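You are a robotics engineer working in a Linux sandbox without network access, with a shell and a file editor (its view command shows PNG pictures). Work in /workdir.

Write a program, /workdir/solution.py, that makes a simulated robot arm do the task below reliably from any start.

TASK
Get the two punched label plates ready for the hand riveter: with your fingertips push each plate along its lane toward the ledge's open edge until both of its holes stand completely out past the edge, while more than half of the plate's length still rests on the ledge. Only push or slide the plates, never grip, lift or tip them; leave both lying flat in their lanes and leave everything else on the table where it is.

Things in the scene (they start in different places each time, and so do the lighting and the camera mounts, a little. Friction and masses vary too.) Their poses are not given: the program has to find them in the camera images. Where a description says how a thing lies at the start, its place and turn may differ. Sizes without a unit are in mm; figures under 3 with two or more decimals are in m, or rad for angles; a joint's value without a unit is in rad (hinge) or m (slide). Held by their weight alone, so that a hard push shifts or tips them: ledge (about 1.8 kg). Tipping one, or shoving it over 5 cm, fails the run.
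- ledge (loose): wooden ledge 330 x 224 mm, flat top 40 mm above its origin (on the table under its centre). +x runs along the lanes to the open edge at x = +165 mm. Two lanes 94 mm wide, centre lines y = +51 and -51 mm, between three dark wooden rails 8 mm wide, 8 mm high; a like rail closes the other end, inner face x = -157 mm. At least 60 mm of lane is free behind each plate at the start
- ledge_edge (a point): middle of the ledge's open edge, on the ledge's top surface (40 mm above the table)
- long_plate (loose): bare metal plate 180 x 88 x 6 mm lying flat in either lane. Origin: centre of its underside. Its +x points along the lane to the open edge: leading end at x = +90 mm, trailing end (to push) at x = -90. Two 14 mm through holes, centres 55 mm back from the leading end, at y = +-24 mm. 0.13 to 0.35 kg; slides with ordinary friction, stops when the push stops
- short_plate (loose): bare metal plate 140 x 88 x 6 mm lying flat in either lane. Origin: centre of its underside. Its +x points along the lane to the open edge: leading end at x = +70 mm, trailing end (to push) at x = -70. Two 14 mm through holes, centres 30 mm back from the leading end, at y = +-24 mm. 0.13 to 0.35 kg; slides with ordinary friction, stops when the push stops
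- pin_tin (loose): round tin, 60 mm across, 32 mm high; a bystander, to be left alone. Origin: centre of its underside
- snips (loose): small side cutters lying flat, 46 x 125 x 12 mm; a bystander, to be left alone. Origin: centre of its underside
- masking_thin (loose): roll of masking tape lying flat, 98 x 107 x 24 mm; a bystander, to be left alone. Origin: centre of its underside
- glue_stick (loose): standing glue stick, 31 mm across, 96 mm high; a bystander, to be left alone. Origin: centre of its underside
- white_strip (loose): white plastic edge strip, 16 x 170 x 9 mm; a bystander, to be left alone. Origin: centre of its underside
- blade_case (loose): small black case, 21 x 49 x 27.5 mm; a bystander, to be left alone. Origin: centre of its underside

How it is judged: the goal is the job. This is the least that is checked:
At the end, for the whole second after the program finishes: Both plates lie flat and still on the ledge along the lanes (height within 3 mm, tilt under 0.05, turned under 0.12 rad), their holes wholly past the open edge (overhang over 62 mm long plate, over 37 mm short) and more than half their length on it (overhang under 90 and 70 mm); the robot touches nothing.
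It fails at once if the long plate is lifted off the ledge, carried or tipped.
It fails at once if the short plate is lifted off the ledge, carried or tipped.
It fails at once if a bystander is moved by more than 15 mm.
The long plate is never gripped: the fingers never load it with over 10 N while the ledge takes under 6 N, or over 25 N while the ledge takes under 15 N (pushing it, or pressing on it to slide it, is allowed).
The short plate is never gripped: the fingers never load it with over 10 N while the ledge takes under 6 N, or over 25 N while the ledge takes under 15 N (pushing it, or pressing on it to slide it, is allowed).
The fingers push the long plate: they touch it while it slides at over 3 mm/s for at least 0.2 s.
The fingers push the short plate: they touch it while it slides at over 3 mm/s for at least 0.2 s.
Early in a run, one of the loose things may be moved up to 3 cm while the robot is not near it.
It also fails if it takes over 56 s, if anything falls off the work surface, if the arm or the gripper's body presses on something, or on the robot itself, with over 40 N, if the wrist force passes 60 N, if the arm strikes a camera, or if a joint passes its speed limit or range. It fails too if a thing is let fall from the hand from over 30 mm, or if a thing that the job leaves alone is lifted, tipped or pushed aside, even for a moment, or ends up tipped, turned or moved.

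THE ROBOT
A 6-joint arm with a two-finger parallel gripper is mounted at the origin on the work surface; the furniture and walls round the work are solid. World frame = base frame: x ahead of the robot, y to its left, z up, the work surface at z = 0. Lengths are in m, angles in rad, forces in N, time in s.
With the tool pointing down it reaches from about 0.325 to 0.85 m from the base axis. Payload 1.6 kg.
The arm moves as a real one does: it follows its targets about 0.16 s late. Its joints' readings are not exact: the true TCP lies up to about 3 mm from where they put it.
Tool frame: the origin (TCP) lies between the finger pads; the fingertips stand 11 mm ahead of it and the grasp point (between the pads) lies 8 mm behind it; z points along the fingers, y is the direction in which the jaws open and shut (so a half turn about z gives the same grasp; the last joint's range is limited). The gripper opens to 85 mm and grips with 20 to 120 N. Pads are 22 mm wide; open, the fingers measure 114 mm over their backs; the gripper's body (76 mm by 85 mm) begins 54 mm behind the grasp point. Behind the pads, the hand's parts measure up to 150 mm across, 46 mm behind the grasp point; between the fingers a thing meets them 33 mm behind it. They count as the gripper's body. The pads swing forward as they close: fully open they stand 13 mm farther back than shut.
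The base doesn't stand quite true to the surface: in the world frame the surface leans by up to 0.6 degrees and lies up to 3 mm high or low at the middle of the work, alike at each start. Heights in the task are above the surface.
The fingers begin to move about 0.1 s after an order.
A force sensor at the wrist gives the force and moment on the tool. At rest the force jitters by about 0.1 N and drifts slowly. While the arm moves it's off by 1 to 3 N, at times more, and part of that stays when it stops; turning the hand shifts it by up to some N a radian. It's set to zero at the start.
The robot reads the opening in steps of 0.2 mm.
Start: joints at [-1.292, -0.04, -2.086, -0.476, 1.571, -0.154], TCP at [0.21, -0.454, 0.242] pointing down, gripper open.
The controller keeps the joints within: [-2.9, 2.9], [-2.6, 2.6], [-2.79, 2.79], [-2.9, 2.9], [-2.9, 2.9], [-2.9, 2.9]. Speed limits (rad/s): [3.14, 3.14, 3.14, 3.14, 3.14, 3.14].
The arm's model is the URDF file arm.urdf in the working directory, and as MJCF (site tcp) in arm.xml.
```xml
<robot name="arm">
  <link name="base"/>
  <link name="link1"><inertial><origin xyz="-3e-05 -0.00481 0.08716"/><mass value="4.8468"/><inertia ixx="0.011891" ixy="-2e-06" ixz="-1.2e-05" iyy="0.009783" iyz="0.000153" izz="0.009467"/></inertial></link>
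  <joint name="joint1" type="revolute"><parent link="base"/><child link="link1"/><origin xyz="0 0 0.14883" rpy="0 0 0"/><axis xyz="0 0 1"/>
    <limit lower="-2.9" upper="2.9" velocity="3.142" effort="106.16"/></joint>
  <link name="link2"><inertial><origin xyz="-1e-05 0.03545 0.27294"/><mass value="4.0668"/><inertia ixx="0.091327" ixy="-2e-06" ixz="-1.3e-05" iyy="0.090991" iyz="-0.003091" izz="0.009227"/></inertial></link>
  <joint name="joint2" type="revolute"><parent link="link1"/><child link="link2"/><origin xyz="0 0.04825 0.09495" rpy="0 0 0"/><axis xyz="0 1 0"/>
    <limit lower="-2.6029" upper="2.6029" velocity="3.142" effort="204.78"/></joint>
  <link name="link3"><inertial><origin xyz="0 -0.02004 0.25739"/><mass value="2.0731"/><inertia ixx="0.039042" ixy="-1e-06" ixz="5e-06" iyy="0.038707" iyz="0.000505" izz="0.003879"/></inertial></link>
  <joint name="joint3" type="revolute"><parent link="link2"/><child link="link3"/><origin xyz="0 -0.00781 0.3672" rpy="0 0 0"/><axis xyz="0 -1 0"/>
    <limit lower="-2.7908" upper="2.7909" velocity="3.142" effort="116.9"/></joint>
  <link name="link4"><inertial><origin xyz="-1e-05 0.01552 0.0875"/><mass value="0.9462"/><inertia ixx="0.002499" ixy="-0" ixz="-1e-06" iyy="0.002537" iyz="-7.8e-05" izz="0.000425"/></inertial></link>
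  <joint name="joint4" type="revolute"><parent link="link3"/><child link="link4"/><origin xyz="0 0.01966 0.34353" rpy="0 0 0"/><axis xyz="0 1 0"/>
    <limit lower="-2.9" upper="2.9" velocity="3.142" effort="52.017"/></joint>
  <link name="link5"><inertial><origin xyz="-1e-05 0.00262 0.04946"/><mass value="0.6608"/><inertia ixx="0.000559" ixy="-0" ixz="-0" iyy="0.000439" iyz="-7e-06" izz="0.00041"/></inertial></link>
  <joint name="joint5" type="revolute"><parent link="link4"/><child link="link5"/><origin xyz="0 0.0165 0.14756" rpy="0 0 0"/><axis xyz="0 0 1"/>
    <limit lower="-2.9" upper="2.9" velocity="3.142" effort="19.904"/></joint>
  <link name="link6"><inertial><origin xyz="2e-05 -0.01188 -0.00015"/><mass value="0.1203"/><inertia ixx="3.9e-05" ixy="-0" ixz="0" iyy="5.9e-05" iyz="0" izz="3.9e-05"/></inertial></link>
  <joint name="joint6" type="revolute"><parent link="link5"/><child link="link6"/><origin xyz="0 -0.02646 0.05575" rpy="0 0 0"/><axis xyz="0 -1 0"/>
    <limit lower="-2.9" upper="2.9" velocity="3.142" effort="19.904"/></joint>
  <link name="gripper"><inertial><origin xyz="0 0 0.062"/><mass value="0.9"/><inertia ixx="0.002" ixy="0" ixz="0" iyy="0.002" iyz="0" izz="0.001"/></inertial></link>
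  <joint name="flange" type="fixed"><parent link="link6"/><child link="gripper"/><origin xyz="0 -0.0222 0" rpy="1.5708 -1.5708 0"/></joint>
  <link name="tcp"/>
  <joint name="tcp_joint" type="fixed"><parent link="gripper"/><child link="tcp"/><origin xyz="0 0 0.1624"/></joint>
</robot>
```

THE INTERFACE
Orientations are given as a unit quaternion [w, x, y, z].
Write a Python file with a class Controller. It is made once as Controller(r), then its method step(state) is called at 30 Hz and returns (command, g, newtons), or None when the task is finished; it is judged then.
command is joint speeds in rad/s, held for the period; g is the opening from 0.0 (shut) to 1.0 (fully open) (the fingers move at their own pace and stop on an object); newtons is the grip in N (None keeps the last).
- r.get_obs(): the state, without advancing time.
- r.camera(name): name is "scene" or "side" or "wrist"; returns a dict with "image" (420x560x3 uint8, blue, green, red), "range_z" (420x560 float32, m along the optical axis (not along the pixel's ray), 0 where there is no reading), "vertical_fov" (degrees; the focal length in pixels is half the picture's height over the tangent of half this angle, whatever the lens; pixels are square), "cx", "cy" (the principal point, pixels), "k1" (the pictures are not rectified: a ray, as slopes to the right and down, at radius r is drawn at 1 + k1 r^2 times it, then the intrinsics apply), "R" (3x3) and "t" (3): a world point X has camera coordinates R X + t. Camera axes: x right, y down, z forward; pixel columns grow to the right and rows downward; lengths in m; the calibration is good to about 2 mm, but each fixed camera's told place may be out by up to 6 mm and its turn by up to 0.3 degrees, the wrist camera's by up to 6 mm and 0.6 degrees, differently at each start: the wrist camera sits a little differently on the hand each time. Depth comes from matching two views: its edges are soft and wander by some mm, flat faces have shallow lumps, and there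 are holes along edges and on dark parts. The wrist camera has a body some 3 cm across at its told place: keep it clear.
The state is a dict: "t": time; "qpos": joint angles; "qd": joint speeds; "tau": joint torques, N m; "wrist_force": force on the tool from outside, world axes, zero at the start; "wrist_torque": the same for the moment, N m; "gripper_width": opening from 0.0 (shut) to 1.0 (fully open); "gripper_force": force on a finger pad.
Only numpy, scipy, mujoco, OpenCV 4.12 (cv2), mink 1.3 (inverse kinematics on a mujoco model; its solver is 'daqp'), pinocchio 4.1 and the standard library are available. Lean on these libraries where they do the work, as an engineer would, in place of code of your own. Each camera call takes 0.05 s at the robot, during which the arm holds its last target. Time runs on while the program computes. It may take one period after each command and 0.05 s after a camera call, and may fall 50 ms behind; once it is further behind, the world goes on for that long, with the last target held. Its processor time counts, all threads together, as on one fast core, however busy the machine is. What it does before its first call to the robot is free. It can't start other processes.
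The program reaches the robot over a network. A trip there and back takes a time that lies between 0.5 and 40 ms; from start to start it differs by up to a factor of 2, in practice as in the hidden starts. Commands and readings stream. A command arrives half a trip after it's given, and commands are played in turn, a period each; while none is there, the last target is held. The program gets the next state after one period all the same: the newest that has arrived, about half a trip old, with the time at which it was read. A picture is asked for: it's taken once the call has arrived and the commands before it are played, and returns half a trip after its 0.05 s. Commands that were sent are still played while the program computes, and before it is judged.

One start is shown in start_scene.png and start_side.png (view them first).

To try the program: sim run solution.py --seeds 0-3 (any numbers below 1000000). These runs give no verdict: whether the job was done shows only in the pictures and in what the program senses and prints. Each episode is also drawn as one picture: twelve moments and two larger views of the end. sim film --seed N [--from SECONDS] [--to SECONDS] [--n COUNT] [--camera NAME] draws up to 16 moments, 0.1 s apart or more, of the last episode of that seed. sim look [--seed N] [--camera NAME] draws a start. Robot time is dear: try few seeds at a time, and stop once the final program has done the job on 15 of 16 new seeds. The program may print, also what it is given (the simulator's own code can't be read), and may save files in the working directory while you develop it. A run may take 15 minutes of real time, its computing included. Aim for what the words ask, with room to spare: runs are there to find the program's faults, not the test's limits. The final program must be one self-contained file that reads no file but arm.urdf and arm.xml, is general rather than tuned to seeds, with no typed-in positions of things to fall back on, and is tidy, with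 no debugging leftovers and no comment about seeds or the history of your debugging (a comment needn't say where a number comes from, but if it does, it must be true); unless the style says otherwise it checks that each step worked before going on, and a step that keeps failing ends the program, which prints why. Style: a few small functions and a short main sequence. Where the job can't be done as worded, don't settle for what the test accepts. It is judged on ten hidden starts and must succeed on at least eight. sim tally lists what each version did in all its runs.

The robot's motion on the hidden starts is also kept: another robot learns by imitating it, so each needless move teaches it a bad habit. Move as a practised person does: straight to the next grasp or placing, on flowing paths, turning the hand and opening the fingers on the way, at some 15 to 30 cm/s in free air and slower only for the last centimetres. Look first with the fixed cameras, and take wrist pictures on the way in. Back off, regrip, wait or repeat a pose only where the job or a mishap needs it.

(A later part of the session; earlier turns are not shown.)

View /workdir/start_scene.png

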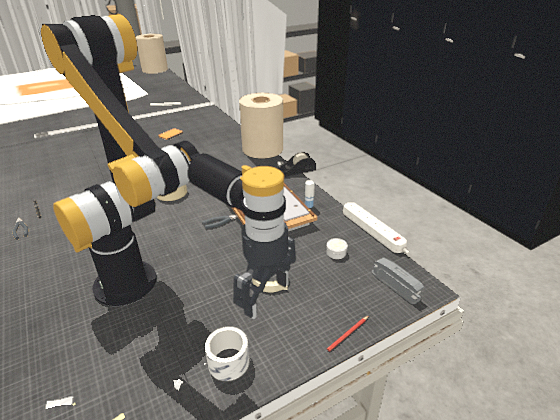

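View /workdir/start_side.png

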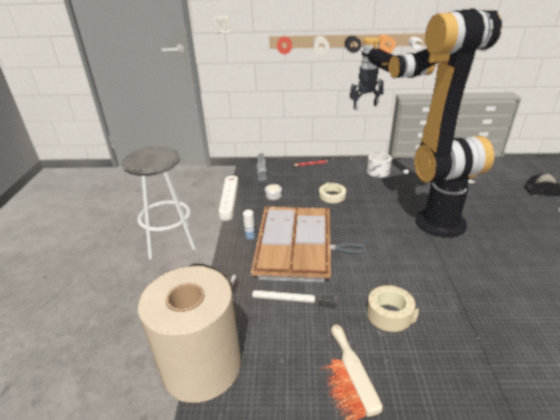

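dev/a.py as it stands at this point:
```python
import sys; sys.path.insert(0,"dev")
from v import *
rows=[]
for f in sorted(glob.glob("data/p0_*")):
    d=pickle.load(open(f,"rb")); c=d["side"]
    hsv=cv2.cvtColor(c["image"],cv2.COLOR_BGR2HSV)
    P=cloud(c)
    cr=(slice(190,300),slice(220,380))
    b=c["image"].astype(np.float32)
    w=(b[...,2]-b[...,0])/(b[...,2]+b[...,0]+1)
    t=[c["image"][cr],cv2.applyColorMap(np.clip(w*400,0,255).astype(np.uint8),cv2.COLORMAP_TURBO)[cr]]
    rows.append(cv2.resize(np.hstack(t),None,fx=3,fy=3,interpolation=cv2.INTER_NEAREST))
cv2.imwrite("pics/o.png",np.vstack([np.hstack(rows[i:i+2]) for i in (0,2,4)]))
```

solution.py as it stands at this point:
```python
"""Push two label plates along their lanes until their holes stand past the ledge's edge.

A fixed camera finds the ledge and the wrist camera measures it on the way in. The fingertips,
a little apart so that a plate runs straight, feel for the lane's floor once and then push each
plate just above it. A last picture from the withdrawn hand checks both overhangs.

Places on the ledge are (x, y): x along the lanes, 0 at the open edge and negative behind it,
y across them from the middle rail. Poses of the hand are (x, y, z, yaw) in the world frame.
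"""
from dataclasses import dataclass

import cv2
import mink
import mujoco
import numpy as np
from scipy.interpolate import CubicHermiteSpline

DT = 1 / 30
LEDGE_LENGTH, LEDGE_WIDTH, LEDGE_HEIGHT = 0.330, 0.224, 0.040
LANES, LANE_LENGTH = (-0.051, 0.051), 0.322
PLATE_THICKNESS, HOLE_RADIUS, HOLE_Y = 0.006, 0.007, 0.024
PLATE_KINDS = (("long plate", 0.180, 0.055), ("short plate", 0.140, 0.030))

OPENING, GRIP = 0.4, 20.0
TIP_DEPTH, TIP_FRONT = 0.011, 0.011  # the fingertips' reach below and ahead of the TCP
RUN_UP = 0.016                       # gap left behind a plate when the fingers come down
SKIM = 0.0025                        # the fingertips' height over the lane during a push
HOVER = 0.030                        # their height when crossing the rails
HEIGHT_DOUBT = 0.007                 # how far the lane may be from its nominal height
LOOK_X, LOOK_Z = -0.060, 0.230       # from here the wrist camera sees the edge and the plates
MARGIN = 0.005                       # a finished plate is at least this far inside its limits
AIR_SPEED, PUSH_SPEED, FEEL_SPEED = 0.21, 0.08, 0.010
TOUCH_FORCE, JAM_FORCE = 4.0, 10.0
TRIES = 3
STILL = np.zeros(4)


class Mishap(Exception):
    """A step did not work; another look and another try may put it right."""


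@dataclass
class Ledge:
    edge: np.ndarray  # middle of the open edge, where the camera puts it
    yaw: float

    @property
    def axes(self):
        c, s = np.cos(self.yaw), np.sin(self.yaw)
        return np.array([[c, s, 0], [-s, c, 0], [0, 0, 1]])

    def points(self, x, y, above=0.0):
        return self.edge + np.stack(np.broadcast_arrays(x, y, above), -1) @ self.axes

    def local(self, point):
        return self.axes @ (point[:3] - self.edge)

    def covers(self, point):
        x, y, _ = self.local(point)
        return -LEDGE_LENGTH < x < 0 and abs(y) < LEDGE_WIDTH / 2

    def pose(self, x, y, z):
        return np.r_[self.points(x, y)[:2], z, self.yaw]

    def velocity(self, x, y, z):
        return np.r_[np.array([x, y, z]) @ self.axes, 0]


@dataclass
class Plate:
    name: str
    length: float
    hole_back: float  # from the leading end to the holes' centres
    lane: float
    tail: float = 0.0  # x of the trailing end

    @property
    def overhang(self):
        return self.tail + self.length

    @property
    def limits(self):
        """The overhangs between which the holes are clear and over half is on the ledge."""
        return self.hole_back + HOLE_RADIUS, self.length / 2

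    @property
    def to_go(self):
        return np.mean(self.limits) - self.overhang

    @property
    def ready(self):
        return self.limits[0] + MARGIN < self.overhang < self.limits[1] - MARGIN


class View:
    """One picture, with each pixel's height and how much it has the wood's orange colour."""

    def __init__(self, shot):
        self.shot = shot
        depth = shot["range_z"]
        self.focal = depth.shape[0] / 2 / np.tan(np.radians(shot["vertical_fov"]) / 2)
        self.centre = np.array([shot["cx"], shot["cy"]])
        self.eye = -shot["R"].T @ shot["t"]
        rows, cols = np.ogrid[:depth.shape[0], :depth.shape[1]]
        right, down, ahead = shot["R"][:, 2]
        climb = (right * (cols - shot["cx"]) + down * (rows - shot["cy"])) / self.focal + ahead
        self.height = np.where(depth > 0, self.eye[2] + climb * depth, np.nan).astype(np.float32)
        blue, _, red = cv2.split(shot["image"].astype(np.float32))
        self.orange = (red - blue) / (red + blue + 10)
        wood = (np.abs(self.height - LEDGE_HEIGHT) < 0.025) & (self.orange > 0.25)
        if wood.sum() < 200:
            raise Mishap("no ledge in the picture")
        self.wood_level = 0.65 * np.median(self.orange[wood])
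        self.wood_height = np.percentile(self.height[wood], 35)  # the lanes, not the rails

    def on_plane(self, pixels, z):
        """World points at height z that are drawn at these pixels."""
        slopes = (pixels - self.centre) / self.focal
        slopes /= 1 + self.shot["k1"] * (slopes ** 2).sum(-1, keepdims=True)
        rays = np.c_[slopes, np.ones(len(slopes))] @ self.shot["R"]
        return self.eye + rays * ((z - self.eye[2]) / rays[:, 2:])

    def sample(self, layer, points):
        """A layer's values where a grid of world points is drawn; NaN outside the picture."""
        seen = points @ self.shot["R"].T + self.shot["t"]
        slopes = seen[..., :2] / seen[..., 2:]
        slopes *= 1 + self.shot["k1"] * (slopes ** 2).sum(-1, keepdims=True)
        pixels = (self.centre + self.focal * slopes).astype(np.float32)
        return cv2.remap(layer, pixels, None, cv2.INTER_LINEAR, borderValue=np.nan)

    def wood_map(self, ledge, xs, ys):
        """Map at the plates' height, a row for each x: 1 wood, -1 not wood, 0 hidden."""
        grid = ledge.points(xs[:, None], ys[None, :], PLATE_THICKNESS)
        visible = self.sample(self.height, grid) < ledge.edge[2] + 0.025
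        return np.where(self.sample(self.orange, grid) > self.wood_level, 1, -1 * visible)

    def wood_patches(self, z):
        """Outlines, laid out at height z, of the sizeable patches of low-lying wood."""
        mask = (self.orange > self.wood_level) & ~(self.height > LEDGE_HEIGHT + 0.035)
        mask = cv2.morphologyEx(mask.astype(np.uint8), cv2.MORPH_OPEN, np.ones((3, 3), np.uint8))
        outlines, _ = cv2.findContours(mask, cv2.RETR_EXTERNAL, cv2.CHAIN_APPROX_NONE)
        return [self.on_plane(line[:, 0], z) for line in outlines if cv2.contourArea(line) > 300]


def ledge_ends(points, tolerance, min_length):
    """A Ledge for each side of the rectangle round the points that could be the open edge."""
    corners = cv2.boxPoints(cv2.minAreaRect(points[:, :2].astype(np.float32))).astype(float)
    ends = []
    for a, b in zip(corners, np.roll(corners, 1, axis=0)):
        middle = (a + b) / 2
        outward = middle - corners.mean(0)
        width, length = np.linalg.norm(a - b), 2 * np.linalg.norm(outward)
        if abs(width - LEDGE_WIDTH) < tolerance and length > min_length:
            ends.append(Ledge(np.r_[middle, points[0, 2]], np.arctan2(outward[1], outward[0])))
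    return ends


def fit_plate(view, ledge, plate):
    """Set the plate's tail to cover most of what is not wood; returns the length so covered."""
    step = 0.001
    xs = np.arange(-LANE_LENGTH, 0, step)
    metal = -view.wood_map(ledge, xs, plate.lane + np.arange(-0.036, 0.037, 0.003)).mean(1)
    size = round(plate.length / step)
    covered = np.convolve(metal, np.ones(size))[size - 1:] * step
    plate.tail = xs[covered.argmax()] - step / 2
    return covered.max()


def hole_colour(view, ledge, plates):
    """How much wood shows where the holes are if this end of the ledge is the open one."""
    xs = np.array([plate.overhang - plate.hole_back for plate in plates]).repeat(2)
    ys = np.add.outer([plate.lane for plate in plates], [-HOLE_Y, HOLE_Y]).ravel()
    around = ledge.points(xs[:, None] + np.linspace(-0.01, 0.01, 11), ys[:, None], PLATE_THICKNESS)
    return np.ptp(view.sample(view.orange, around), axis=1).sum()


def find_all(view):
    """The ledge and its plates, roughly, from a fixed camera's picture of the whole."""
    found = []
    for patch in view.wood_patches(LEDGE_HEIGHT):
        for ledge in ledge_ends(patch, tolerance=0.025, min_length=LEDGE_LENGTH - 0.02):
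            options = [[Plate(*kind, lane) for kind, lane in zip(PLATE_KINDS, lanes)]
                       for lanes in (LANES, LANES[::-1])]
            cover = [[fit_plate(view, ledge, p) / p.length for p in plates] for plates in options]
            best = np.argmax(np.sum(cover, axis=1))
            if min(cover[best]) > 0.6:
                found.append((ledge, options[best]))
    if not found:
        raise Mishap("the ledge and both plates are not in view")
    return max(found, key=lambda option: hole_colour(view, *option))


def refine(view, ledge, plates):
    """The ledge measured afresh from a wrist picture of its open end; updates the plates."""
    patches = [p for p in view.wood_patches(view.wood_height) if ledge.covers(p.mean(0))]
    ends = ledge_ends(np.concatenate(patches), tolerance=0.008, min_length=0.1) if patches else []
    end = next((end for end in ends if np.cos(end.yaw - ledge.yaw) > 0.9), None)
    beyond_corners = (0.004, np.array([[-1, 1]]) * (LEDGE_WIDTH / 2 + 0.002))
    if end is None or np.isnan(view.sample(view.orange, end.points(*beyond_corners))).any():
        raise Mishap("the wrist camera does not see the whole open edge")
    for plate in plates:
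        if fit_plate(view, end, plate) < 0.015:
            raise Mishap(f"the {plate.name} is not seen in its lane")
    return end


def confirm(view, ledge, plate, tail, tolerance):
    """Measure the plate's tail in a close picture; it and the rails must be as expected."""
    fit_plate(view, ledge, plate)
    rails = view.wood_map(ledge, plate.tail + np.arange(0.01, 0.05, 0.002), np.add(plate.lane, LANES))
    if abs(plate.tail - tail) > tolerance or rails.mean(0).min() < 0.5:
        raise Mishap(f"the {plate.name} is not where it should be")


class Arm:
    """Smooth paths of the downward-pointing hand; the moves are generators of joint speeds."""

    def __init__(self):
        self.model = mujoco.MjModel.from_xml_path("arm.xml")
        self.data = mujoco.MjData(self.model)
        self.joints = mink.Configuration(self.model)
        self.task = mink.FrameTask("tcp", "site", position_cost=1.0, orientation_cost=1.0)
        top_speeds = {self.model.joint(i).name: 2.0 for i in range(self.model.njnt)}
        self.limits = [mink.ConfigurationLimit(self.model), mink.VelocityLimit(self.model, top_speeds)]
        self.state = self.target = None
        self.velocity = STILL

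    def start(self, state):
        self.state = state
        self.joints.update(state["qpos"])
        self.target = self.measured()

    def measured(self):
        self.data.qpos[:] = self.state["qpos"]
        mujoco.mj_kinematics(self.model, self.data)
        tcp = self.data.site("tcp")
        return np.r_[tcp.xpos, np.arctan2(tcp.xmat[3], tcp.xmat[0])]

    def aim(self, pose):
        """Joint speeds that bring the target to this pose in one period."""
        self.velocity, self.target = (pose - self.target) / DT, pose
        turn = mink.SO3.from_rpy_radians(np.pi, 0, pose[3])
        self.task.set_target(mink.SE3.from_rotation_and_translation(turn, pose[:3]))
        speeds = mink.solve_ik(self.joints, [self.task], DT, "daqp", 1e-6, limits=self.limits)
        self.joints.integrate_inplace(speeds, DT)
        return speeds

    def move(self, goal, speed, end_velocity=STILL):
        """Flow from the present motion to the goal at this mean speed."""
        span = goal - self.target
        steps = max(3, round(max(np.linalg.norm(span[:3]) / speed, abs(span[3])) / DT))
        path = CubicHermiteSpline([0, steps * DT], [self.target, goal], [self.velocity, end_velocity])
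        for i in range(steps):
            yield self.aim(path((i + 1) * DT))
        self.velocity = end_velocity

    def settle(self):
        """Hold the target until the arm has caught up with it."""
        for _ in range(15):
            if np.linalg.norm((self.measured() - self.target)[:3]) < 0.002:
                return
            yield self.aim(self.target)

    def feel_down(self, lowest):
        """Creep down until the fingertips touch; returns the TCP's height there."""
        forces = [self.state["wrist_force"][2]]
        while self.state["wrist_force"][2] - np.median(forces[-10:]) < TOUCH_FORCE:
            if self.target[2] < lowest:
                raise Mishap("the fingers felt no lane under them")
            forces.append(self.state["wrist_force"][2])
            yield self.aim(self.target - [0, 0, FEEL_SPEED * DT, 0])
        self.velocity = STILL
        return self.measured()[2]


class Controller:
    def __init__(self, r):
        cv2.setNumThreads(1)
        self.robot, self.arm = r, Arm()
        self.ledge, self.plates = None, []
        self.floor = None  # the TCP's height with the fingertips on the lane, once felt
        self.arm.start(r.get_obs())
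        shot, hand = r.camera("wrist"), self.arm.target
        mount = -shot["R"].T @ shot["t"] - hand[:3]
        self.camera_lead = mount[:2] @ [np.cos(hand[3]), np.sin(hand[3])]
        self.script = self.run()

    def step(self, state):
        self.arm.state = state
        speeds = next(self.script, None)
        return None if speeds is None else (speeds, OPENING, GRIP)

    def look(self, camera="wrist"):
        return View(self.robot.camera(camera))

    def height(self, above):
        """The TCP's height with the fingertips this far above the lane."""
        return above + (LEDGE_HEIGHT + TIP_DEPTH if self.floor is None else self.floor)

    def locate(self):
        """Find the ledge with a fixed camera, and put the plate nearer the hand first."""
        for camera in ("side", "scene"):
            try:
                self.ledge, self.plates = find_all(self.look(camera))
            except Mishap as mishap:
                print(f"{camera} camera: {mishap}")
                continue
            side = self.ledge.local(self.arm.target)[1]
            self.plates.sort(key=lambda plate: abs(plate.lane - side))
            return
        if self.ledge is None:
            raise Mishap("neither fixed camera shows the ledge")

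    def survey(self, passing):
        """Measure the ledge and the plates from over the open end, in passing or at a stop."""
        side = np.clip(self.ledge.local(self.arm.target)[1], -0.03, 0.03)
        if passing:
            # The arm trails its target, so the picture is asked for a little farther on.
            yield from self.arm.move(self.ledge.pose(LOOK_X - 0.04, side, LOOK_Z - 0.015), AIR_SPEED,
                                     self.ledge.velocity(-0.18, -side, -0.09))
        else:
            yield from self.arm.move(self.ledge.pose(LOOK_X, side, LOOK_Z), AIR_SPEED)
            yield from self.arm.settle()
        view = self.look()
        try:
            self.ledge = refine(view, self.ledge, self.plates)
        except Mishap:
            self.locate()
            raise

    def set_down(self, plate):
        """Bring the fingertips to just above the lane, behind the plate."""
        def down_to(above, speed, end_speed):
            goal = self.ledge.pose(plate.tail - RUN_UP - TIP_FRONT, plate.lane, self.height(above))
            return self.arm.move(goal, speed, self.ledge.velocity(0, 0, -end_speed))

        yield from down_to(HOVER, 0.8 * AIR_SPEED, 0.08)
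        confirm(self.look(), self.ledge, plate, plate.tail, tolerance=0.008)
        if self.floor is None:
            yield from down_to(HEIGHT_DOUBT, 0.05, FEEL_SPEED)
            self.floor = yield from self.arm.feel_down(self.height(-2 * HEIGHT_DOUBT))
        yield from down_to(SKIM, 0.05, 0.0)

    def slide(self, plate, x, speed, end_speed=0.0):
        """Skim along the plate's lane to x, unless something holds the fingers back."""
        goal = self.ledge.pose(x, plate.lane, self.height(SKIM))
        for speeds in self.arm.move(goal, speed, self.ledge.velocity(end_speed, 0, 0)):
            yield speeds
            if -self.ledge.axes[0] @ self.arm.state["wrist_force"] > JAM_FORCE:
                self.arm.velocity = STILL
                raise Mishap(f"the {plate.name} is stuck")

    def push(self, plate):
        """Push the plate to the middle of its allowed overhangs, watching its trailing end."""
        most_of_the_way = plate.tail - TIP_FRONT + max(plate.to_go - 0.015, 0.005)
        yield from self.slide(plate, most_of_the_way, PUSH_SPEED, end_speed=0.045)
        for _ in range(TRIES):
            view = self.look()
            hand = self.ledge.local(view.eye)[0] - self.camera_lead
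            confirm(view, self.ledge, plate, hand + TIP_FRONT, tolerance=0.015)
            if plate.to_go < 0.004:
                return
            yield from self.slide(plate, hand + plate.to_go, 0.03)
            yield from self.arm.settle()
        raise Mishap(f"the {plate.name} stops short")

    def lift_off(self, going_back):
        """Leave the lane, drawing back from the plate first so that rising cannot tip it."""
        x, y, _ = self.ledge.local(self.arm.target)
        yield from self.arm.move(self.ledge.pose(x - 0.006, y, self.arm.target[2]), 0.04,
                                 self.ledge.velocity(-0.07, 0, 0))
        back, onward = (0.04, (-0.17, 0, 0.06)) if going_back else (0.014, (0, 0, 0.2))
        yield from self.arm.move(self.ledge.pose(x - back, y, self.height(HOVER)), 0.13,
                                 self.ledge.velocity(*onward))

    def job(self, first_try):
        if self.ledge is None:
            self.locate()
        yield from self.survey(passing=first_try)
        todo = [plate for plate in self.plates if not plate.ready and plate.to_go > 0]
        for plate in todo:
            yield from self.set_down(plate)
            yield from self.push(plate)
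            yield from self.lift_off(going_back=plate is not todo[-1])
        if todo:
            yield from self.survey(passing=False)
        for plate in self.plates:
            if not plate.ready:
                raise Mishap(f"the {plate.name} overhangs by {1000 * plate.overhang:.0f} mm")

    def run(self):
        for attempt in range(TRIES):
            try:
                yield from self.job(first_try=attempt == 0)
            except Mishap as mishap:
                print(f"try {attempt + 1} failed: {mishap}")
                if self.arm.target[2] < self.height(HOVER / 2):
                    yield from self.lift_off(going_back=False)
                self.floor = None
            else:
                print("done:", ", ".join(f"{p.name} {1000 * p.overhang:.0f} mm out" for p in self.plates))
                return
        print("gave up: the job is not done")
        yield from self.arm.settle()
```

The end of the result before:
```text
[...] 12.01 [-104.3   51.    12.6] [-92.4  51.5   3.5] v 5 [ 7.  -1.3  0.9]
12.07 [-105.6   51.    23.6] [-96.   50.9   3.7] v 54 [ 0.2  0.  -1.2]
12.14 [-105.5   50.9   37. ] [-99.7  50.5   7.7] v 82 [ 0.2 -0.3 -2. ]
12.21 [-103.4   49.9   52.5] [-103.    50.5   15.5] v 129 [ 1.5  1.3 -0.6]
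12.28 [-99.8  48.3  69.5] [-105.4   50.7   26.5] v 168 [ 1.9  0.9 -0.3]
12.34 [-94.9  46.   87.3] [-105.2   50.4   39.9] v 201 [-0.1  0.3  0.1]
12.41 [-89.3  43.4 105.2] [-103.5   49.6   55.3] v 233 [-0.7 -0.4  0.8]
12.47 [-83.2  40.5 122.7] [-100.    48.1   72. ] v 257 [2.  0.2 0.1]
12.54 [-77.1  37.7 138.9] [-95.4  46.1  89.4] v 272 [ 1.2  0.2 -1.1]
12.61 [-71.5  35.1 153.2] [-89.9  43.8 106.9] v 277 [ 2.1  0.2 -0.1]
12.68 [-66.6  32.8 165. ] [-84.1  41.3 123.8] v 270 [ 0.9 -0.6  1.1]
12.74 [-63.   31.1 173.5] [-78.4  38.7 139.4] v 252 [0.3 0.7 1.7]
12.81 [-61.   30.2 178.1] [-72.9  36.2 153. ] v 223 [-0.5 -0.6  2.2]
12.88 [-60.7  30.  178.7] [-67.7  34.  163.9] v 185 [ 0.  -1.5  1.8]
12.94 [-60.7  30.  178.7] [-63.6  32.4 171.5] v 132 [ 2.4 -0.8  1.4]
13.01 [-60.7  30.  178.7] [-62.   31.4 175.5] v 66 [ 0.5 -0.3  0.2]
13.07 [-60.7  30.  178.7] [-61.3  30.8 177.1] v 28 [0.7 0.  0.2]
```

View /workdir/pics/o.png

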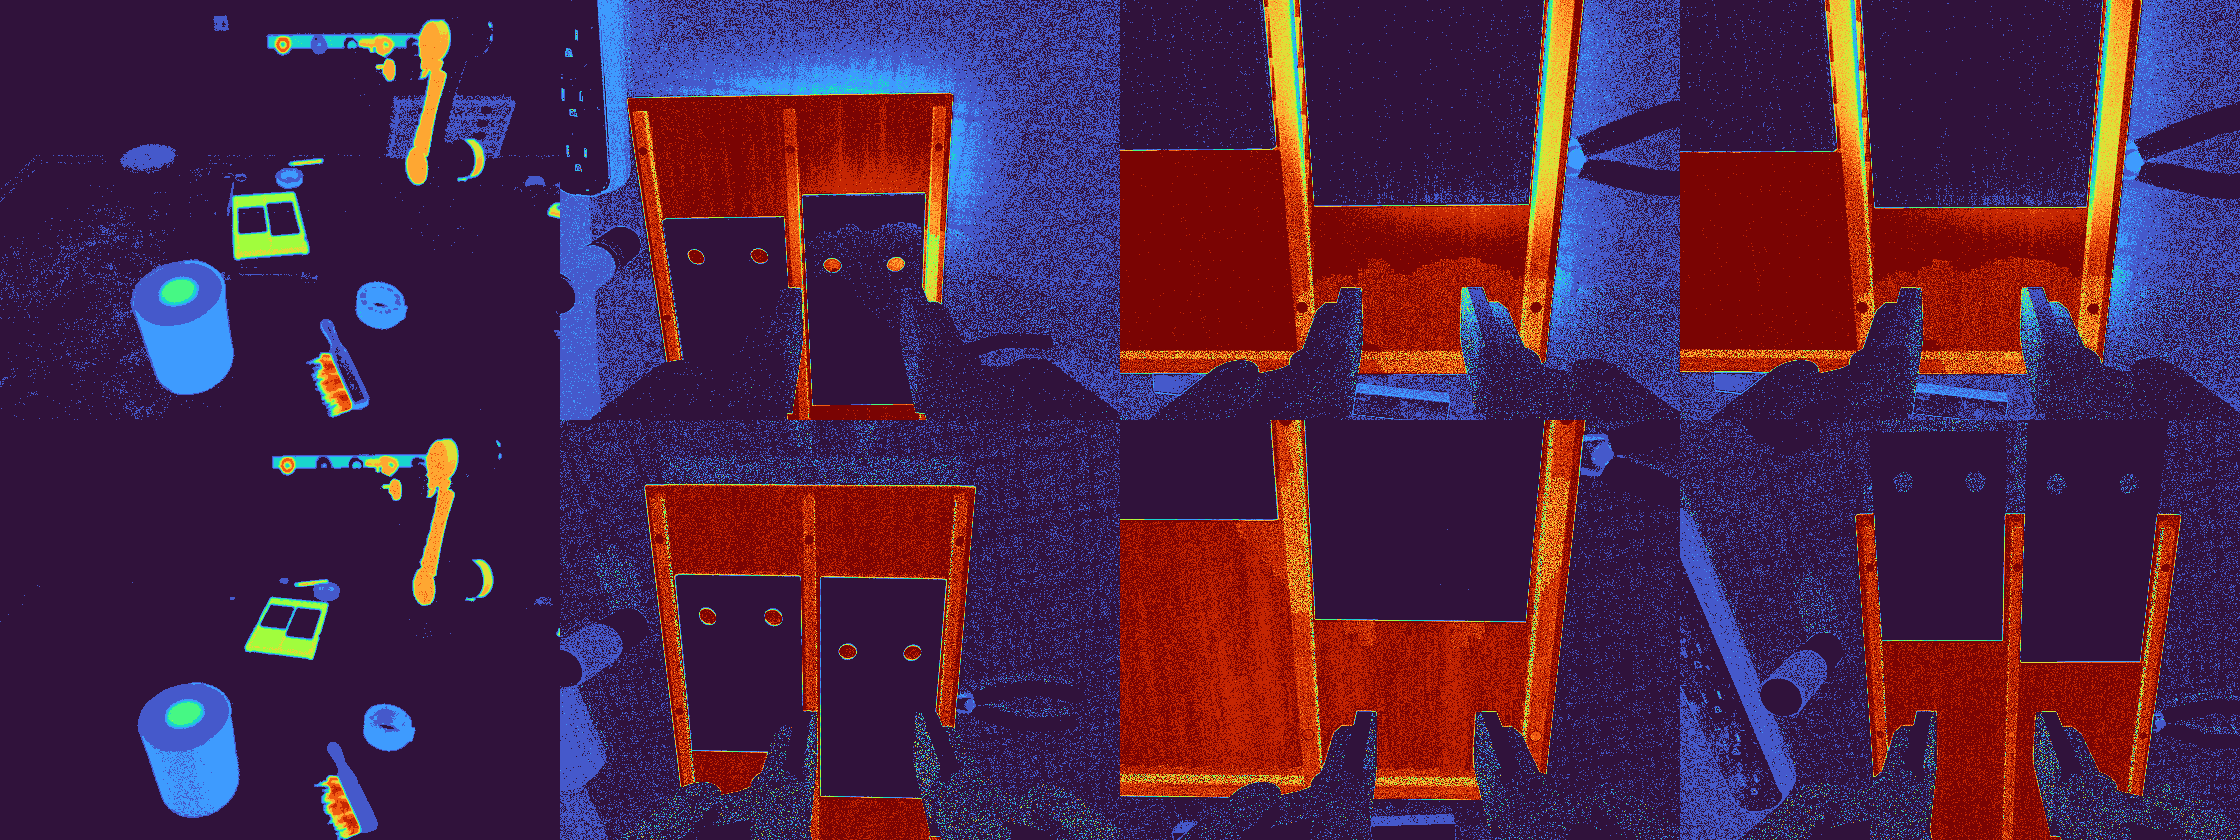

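```bash
cd /workdir; python - <<'E'
s=open("solution.py").read()
def rep(a,b):
    global s
    assert s.count(a)==1,a
    s=s.replace(a,b)
rep('''    rails = view.wood_map(ledge, plate.tail + np.arange(0.01, 0.05, 0.002), np.add(plate.lane, LANES))
    if abs(plate.tail - tail) > tolerance or rails.mean(0).min() < 0.5:
''','''    alongside = plate.tail + np.arange(0.01, 0.05, 0.002)[:, None]
    rails = view.sample(view.orange, ledge.points(alongside, plate.lane + RAILS, PLATE_THICKNESS))
    on_rails = (rails > view.wood_level / 2).mean(0) > 0.5  # the rails are duller than the lanes
    if abs(plate.tail - tail) > tolerance or not on_rails.all():
''')
rep('''PLATE_THICKNESS, HOLE_RADIUS''','''RAILS = np.array([-0.051, 0.051])  # from a lane's centre line
PLATE_THICKNESS, HOLE_RADIUS''')
rep("SKIM = 0.0025 ","SKIM = 0.002  ")
rep("HEIGHT_DOUBT = 0.007                 # how far the lane may be from its nominal height","FEEL_FROM, FEEL_TO = 0.005, -0.012   # the lane is felt for between these, from its nominal height")
rep("down_to(HEIGHT_DOUBT,","down_to(FEEL_FROM,")
rep("self.height(-2 * HEIGHT_DOUBT)","self.height(FEEL_TO)")
a=s.index("        forces = [self.state"); b=s.index("        self.velocity = STILL\n        return self.measured()[2]")
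s=s[:a]+'''        free, pressed = [self.state["wrist_force"][2]], 0
        while pressed < 2:
            if self.target[2] < lowest:
                raise Mishap("the fingers felt no lane under them")
            yield self.aim(self.target - [0, 0, 0 if pressed else FEEL_SPEED * DT, 0])
            force = self.state["wrist_force"][2]
            pressed = pressed + 1 if force - np.median(free[-10:]) > TOUCH_FORCE else 0
            free.append(force)
'''+s[b+len("        self.velocity = STILL\n"):]
rep('''        for speeds in self.arm.move(goal, speed, self.ledge.velocity(end_speed, 0, 0)):
            yield speeds
            if -self.ledge.axes[0] @ self.arm.state["wrist_force"] > JAM_FORCE:
''','''        held = 0
        for speeds in self.arm.move(goal, speed, self.ledge.velocity(end_speed, 0, 0)):
            yield speeds
            held = held + 1 if -self.ledge.axes[0] @ self.arm.state["wrist_force"] > JAM_FORCE else 0
            if held == 3:
''')
s=s.replace("free, pressed","forces, pressed").replace("np.median(free[","np.median(forces[").replace("free.append","forces.append")
open("solution.py","w").write(s)
E
sed -i 's/(p.name\[0\],round(1000\*p.overhang,1))/(p.name[0],round(1000*p.overhang))/' dev/wrap.txt
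cat > dev/lean.txt <<'E'
    def run(s):
        yield from super().run()
        for x,y in ((-.135,.051),(-.29,.051),(-.29,-.051),(-.135,-.051)):
            yield from s.arm.move(s.ledge.pose(x,y,s.height(.03)),.2)
            yield from s.arm.move(s.ledge.pose(x,y,s.height(.004)),.05,s.ledge.velocity(0,0,-.01))
            z=yield from s.arm.feel_down(s.height(-.01))
            print("lean",s.arm.target[:2].round(3),round(1000*(z-s.floor),2))
            yield from s.arm.move(s.ledge.pose(x,y,s.height(.03)),.1)
E
cat solution.py dev/wrap.txt dev/lean.txt > dev/wl.py; cat solution.py dev/wrap.txt > dev/w.py; sim run dev/wl.py --seeds 1;  sim run dev/w.py --seeds 3-5
```

```text
seed 1: ran (24.67 s)
  peaks (forces smoothed over 0.04 s; joint_speed as a share of its limit): {'wrist_N': 15.6, 'joint_speed': 0.28}
  printed:
    t 0.06 [ 0.5898 -0.1291  0.04  ] -1.442 [('l', -70), ('s', -100)] tip -1330.9 tails [-250, -240] floor None
    t 2.68 [ 0.5942 -0.1141  0.043 ] -1.427 [('l', -68), ('s', -84)] tip -49.7 tails [-248, -224] floor None
    t 4.14 [ 0.5942 -0.1141  0.043 ] -1.427 [('l', -69), ('s', -84)] tip -261.4 tails [-249, -224] floor None
    t 7.33 [ 0.5942 -0.1141  0.043 ] -1.427 [('l', 48), ('s', -84)] tip -128.0 tails [-132, -224] floor 0.05152396015251448
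    t 8.07 [ 0.5942 -0.1141  0.043 ] -1.427 [('l', 75), ('s', -84)] tip -101.1 tails [-105, -224] floor 0.05152396015251448
    t 9.50 [ 0.5942 -0.1141  0.043 ] -1.427 [('l', 75), ('s', -85)] tip -237.3 tails [-105, -225] floor 0.05152396015251448
    t 11.86 [ 0.5942 -0.1141  0.043 ] -1.427 [('l', 75), ('s', 25)] tip -110.7 tails [-105, -115] floor 0.05152396015251448
    t 12.65 [ 0.5942 -0.1141  0.043 ] -1.427 [('l', 75), ('s', 52)] tip -82.9 tails [-105, -88] floor 0.05152396015251448
    done: long plate 75 mm out, short plate 52 mm out
    t 14.08 [ 0.5942 -0.1142  0.0439] -1.428 [('l', 75), ('s', 52)] tip -49.9 tails [-105, -88] floor 0.05152396015251448
    lean [0.625 0.027] -0.63
    lean [0.603 0.18 ] -0.13
    lean [0.502 0.166] 0.04
    lean [0.524 0.012] -0.46
seed 1 drawn, picture: /workdir/pics/film_10_1.png
1 run
seed 3: ran (15.12 s)
  peaks (forces smoothed over 0.04 s; joint_speed as a share of its limit): {'wrist_N': 15.87, 'joint_speed': 0.29}
  printed:
    t 0.06 [ 0.487  -0.0488  0.04  ] -1.582 [('s', -70), ('l', -91)] tip -1240.1 tails [-210, -271] floor None
    t 2.78 [ 0.4871 -0.0338  0.045 ] -1.569 [('s', -57), ('l', -76)] tip -47.0 tails [-197, -256] floor None
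    t 4.01 [ 0.4871 -0.0338  0.045 ] -1.569 [('s', -58), ('l', -76)] tip -211.1 tails [-198, -256] floor None
    t 6.73 [ 0.4871 -0.0338  0.045 ] -1.569 [('s', 28), ('l', -76)] tip -111.2 tails [-112, -256] floor 0.05174742896557302
    t 7.40 [ 0.4871 -0.0338  0.045 ] -1.569 [('s', 53), ('l', -76)] tip -86.6 tails [-87, -256] floor 0.05174742896557302
    t 9.03 [ 0.4871 -0.0338  0.045 ] -1.569 [('s', 53), ('l', -77)] tip -267.2 tails [-87, -257] floor 0.05174742896557302
    t 11.59 [ 0.4871 -0.0338  0.045 ] -1.569 [('s', 53), ('l', 52)] tip -128.0 tails [-87, -128] floor 0.05174742896557302
    t 12.22 [ 0.4871 -0.0338  0.045 ] -1.569 [('s', 53), ('l', 74)] tip -105.2 tails [-87, -106] floor 0.05174742896557302
    done: short plate 53 mm out, long plate 74 mm out
    t 13.65 [ 0.4871 -0.034   0.0456] -1.571 [('s', 53), ('l', 74)] tip -50.9 tails [-87, -106] floor 0.05174742896557302
seed 4: ran (14.31 s)
  peaks (forces smoothed over 0.04 s; joint_speed as a share of its limit): {'wrist_N': 18.01, 'joint_speed': 0.27}
  printed:
    t 0.06 [ 0.4951 -0.0926  0.04  ] -1.504 [('l', -61), ('s', -39)] tip -1291.4 tails [-241, -179] floor None
    t 2.61 [ 0.4921 -0.0903  0.0368] -1.494 [('l', -62), ('s', -42)] tip -59.8 tails [-242, -182] floor None
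    t 3.97 [ 0.4921 -0.0903  0.0368] -1.494 [('l', -61), ('s', -42)] tip -255.7 tails [-241, -182] floor None
    t 7.07 [ 0.4921 -0.0903  0.0368] -1.494 [('l', 51), ('s', -42)] tip -128.2 tails [-129, -182] floor 0.05174313222309984
    t 7.69 [ 0.4921 -0.0903  0.0368] -1.494 [('l', 75), ('s', -42)] tip -104.6 tails [-105, -182] floor 0.05174313222309984
    t 8.92 [ 0.4921 -0.0903  0.0368] -1.494 [('l', 75), ('s', -41)] tip -196.2 tails [-105, -181] floor 0.05174313222309984
    t 10.75 [ 0.4921 -0.0903  0.0368] -1.494 [('l', 75), ('s', 28)] tip -111.4 tails [-105, -112] floor 0.05174313222309984
    t 11.41 [ 0.4921 -0.0903  0.0368] -1.494 [('l', 75), ('s', 52)] tip -86.8 tails [-105, -88] floor 0.05174313222309984
    done: long plate 76 mm out, short plate 51 mm out
    t 12.83 [ 0.492  -0.0909  0.0376] -1.495 [('l', 76), ('s', 51)] tip -50.6 tails [-104, -89] floor 0.05174313222309984
seed 5: ran (14.62 s)
  peaks (forces smoothed over 0.04 s; joint_speed as a share of its limit): {'wrist_N': 14.29, 'joint_speed': 0.29}
  printed:
    t 0.06 [ 0.5096 -0.0978  0.04  ] -1.658 [('l', -79), ('s', -50)] tip -1281.0 tails [-259, -190] floor None
    t 2.68 [ 0.5059 -0.0941  0.0385] -1.654 [('l', -79), ('s', -47)] tip -58.4 tails [-259, -187] floor None
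    t 4.15 [ 0.5059 -0.0941  0.0385] -1.654 [('l', -79), ('s', -47)] tip -272.6 tails [-259, -187] floor None
    t 7.48 [ 0.5059 -0.0941  0.0385] -1.654 [('l', 55), ('s', -47)] tip -127.9 tails [-125, -187] floor 0.05168597058319338
    t 8.05 [ 0.5059 -0.0941  0.0385] -1.654 [('l', 75), ('s', -47)] tip -107.9 tails [-105, -187] floor 0.05168597058319338
    t 9.32 [ 0.5059 -0.0941  0.0385] -1.654 [('l', 75), ('s', -47)] tip -201.2 tails [-105, -187] floor 0.05168597058319338
    t 11.22 [ 0.5059 -0.0941  0.0385] -1.654 [('l', 75), ('s', 31)] tip -111.3 tails [-105, -109] floor 0.05168597058319338
    t 11.78 [ 0.5059 -0.0941  0.0385] -1.654 [('l', 75), ('s', 52)] tip -90.1 tails [-105, -88] floor 0.05168597058319338
    done: long plate 75 mm out, short plate 53 mm out
    t 13.15 [ 0.5055 -0.0943  0.0392] -1.658 [('l', 75), ('s', 53)] tip -50.7 tails [-105, -87] floor 0.05168597058319338
seed 3 drawn, picture: /workdir/pics/film_13_3.png
seed 4 drawn, picture: /workdir/pics/film_13_4.png
seed 5 drawn, picture: /workdir/pics/film_13_5.png
3 run
```

View /workdir/pics/film_13_3.png

```bash
cd /workdir; cat > dev/g.py <<'E'
import sys; sys.path.insert(0,".")
import pickle,glob,numpy as np,solution as S,cv2
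np.set_printoptions(precision=1,suppress=True,linewidth=220)
rows=[]
for f in sorted(glob.glob("data/r_*"))[-3:]:
    log,pics,e,yaw,fl=pickle.load(open(f,"rb"));L=S.Ledge(e,yaw)
    rows.append(np.hstack([pics[1]["image"],pics[-3]["image"],cv2.resize(pics[-2]["image"][130:340,170:450],None,fx=2,fy=2),cv2.resize(pics[-1]["image"][130:340,150:430],None,fx=2,fy=2)]))
    F=log[:,9:12]@L.axes.T
    big=np.where(np.abs(F).max(1)>4)[0]
    for i in big: print("%.2f"%log[i,0],F[i],"x %.0f z %.1f"%(1000*L.local(log[i,5:8])[0],1000*(log[i,7]-fl)))
    z=1000*(log[:,7]-fl);x=np.array([L.local(r[5:8])[0] for r in log]);vx=np.gradient(x)*30
    m=(z<8)&(vx>.04);print("push z",z[m].min(),z[m].max())
cv2.imwrite("pics/o.png",np.vstack(rows))
E
python dev/g.py
```

View /workdir/pics/o.png

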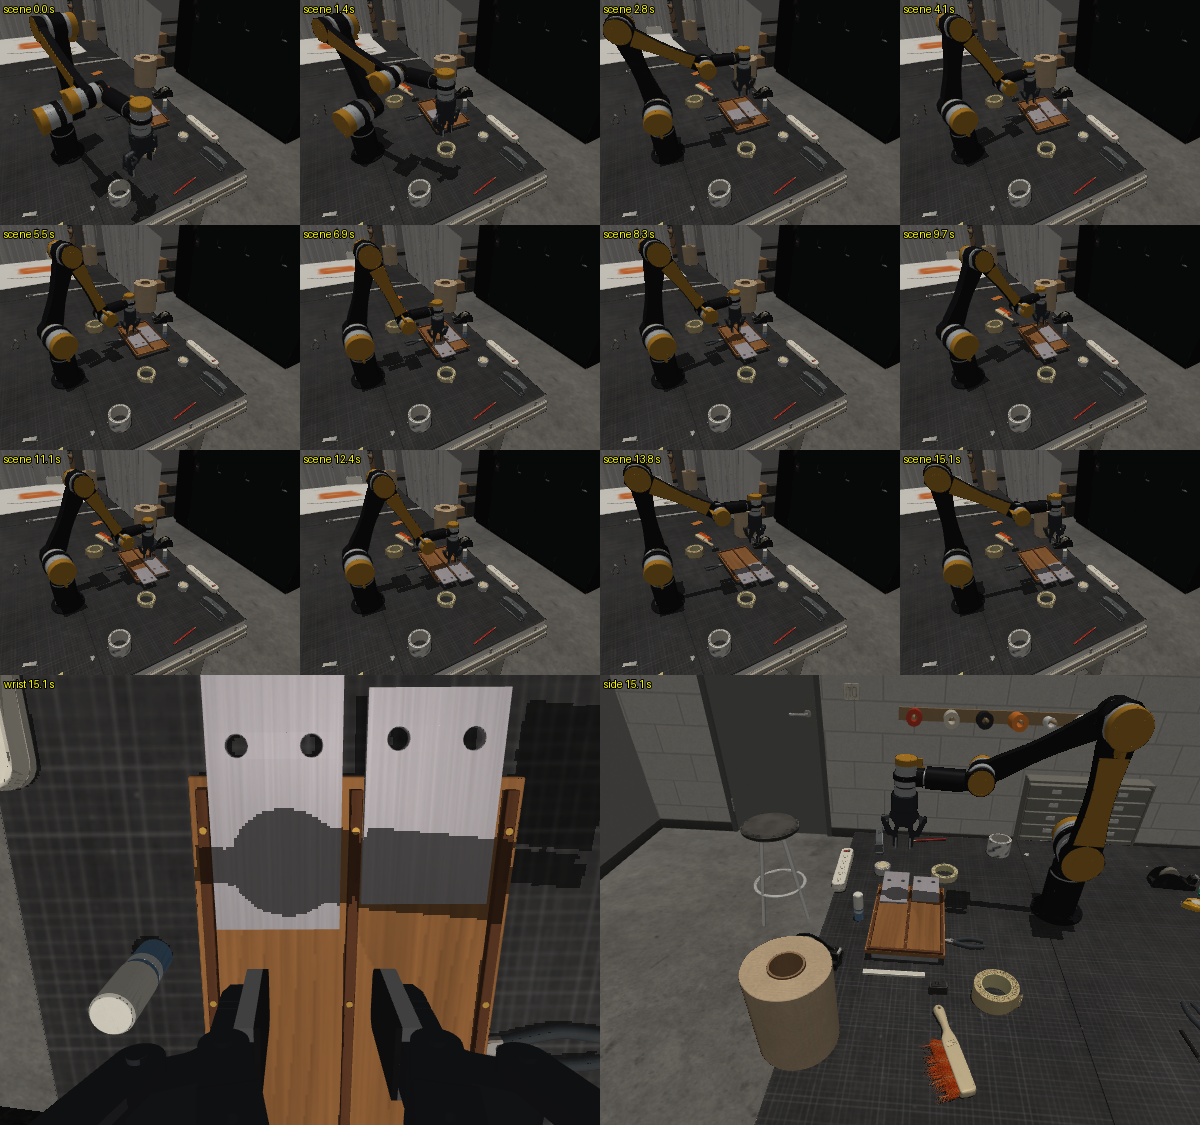

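```text
2.97 [-4.1 -0.2  0.2] x -125 z 151.2
5.17 [-0.8 -1.5  4.1] x -269 z 0.0
5.20 [-0.1 -6.5 11.7] x -269 z -0.0
5.23 [-1.  -6.4 13.4] x -269 z 0.0
5.27 [-1.  -7.1 16.7] x -269 z -0.0
5.30 [-1.3 -7.4 17.8] x -269 z -0.0
5.33 [-1.  -7.1 17.1] x -269 z -0.0
5.37 [-2.4 -3.   8.6] x -269 z 0.1
push z 1.2846862805677983 2.698204716755054
5.20 [ 1.  -1.8  4.4] x -226 z 0.1
5.23 [ 3.1 -7.8 12.9] x -226 z 0.0
5.27 [ 2.3 -6.4 13. ] x -226 z 0.0
5.30 [ 2.3 -7.5 14.9] x -226 z 0.0
5.33 [ 2.2 -6.7 14.1] x -226 z 0.0
5.37 [ 1.2 -3.8  8.6] x -226 z 0.1
push z 0.9898356165130295 2.5622600691346253
2.95 [5.5 2.2 0.7] x -106 z 159.6
5.38 [ 1.5 -3.8  8.8] x -287 z 0.0
5.42 [ 1.1 -3.7 10.8] x -287 z 0.0
5.45 [ 1.  -4.7 12.5] x -287 z -0.0
5.48 [ 1.4 -4.8 13.7] x -287 z -0.0
5.52 [ 1.4 -4.5 13. ] x -287 z 0.0
5.55 [ 0.4 -1.9  8.3] x -287 z 0.0
6.08 [-4.3  0.9 -0.3] x -272 z 2.1
8.85 [-5.1 -0.2 -0.5] x -170 z 34.0
12.08 [ 4.   0.9 -0.9] x -100 z 2.6
push z 1.0346699555469074 2.589677099506221
```

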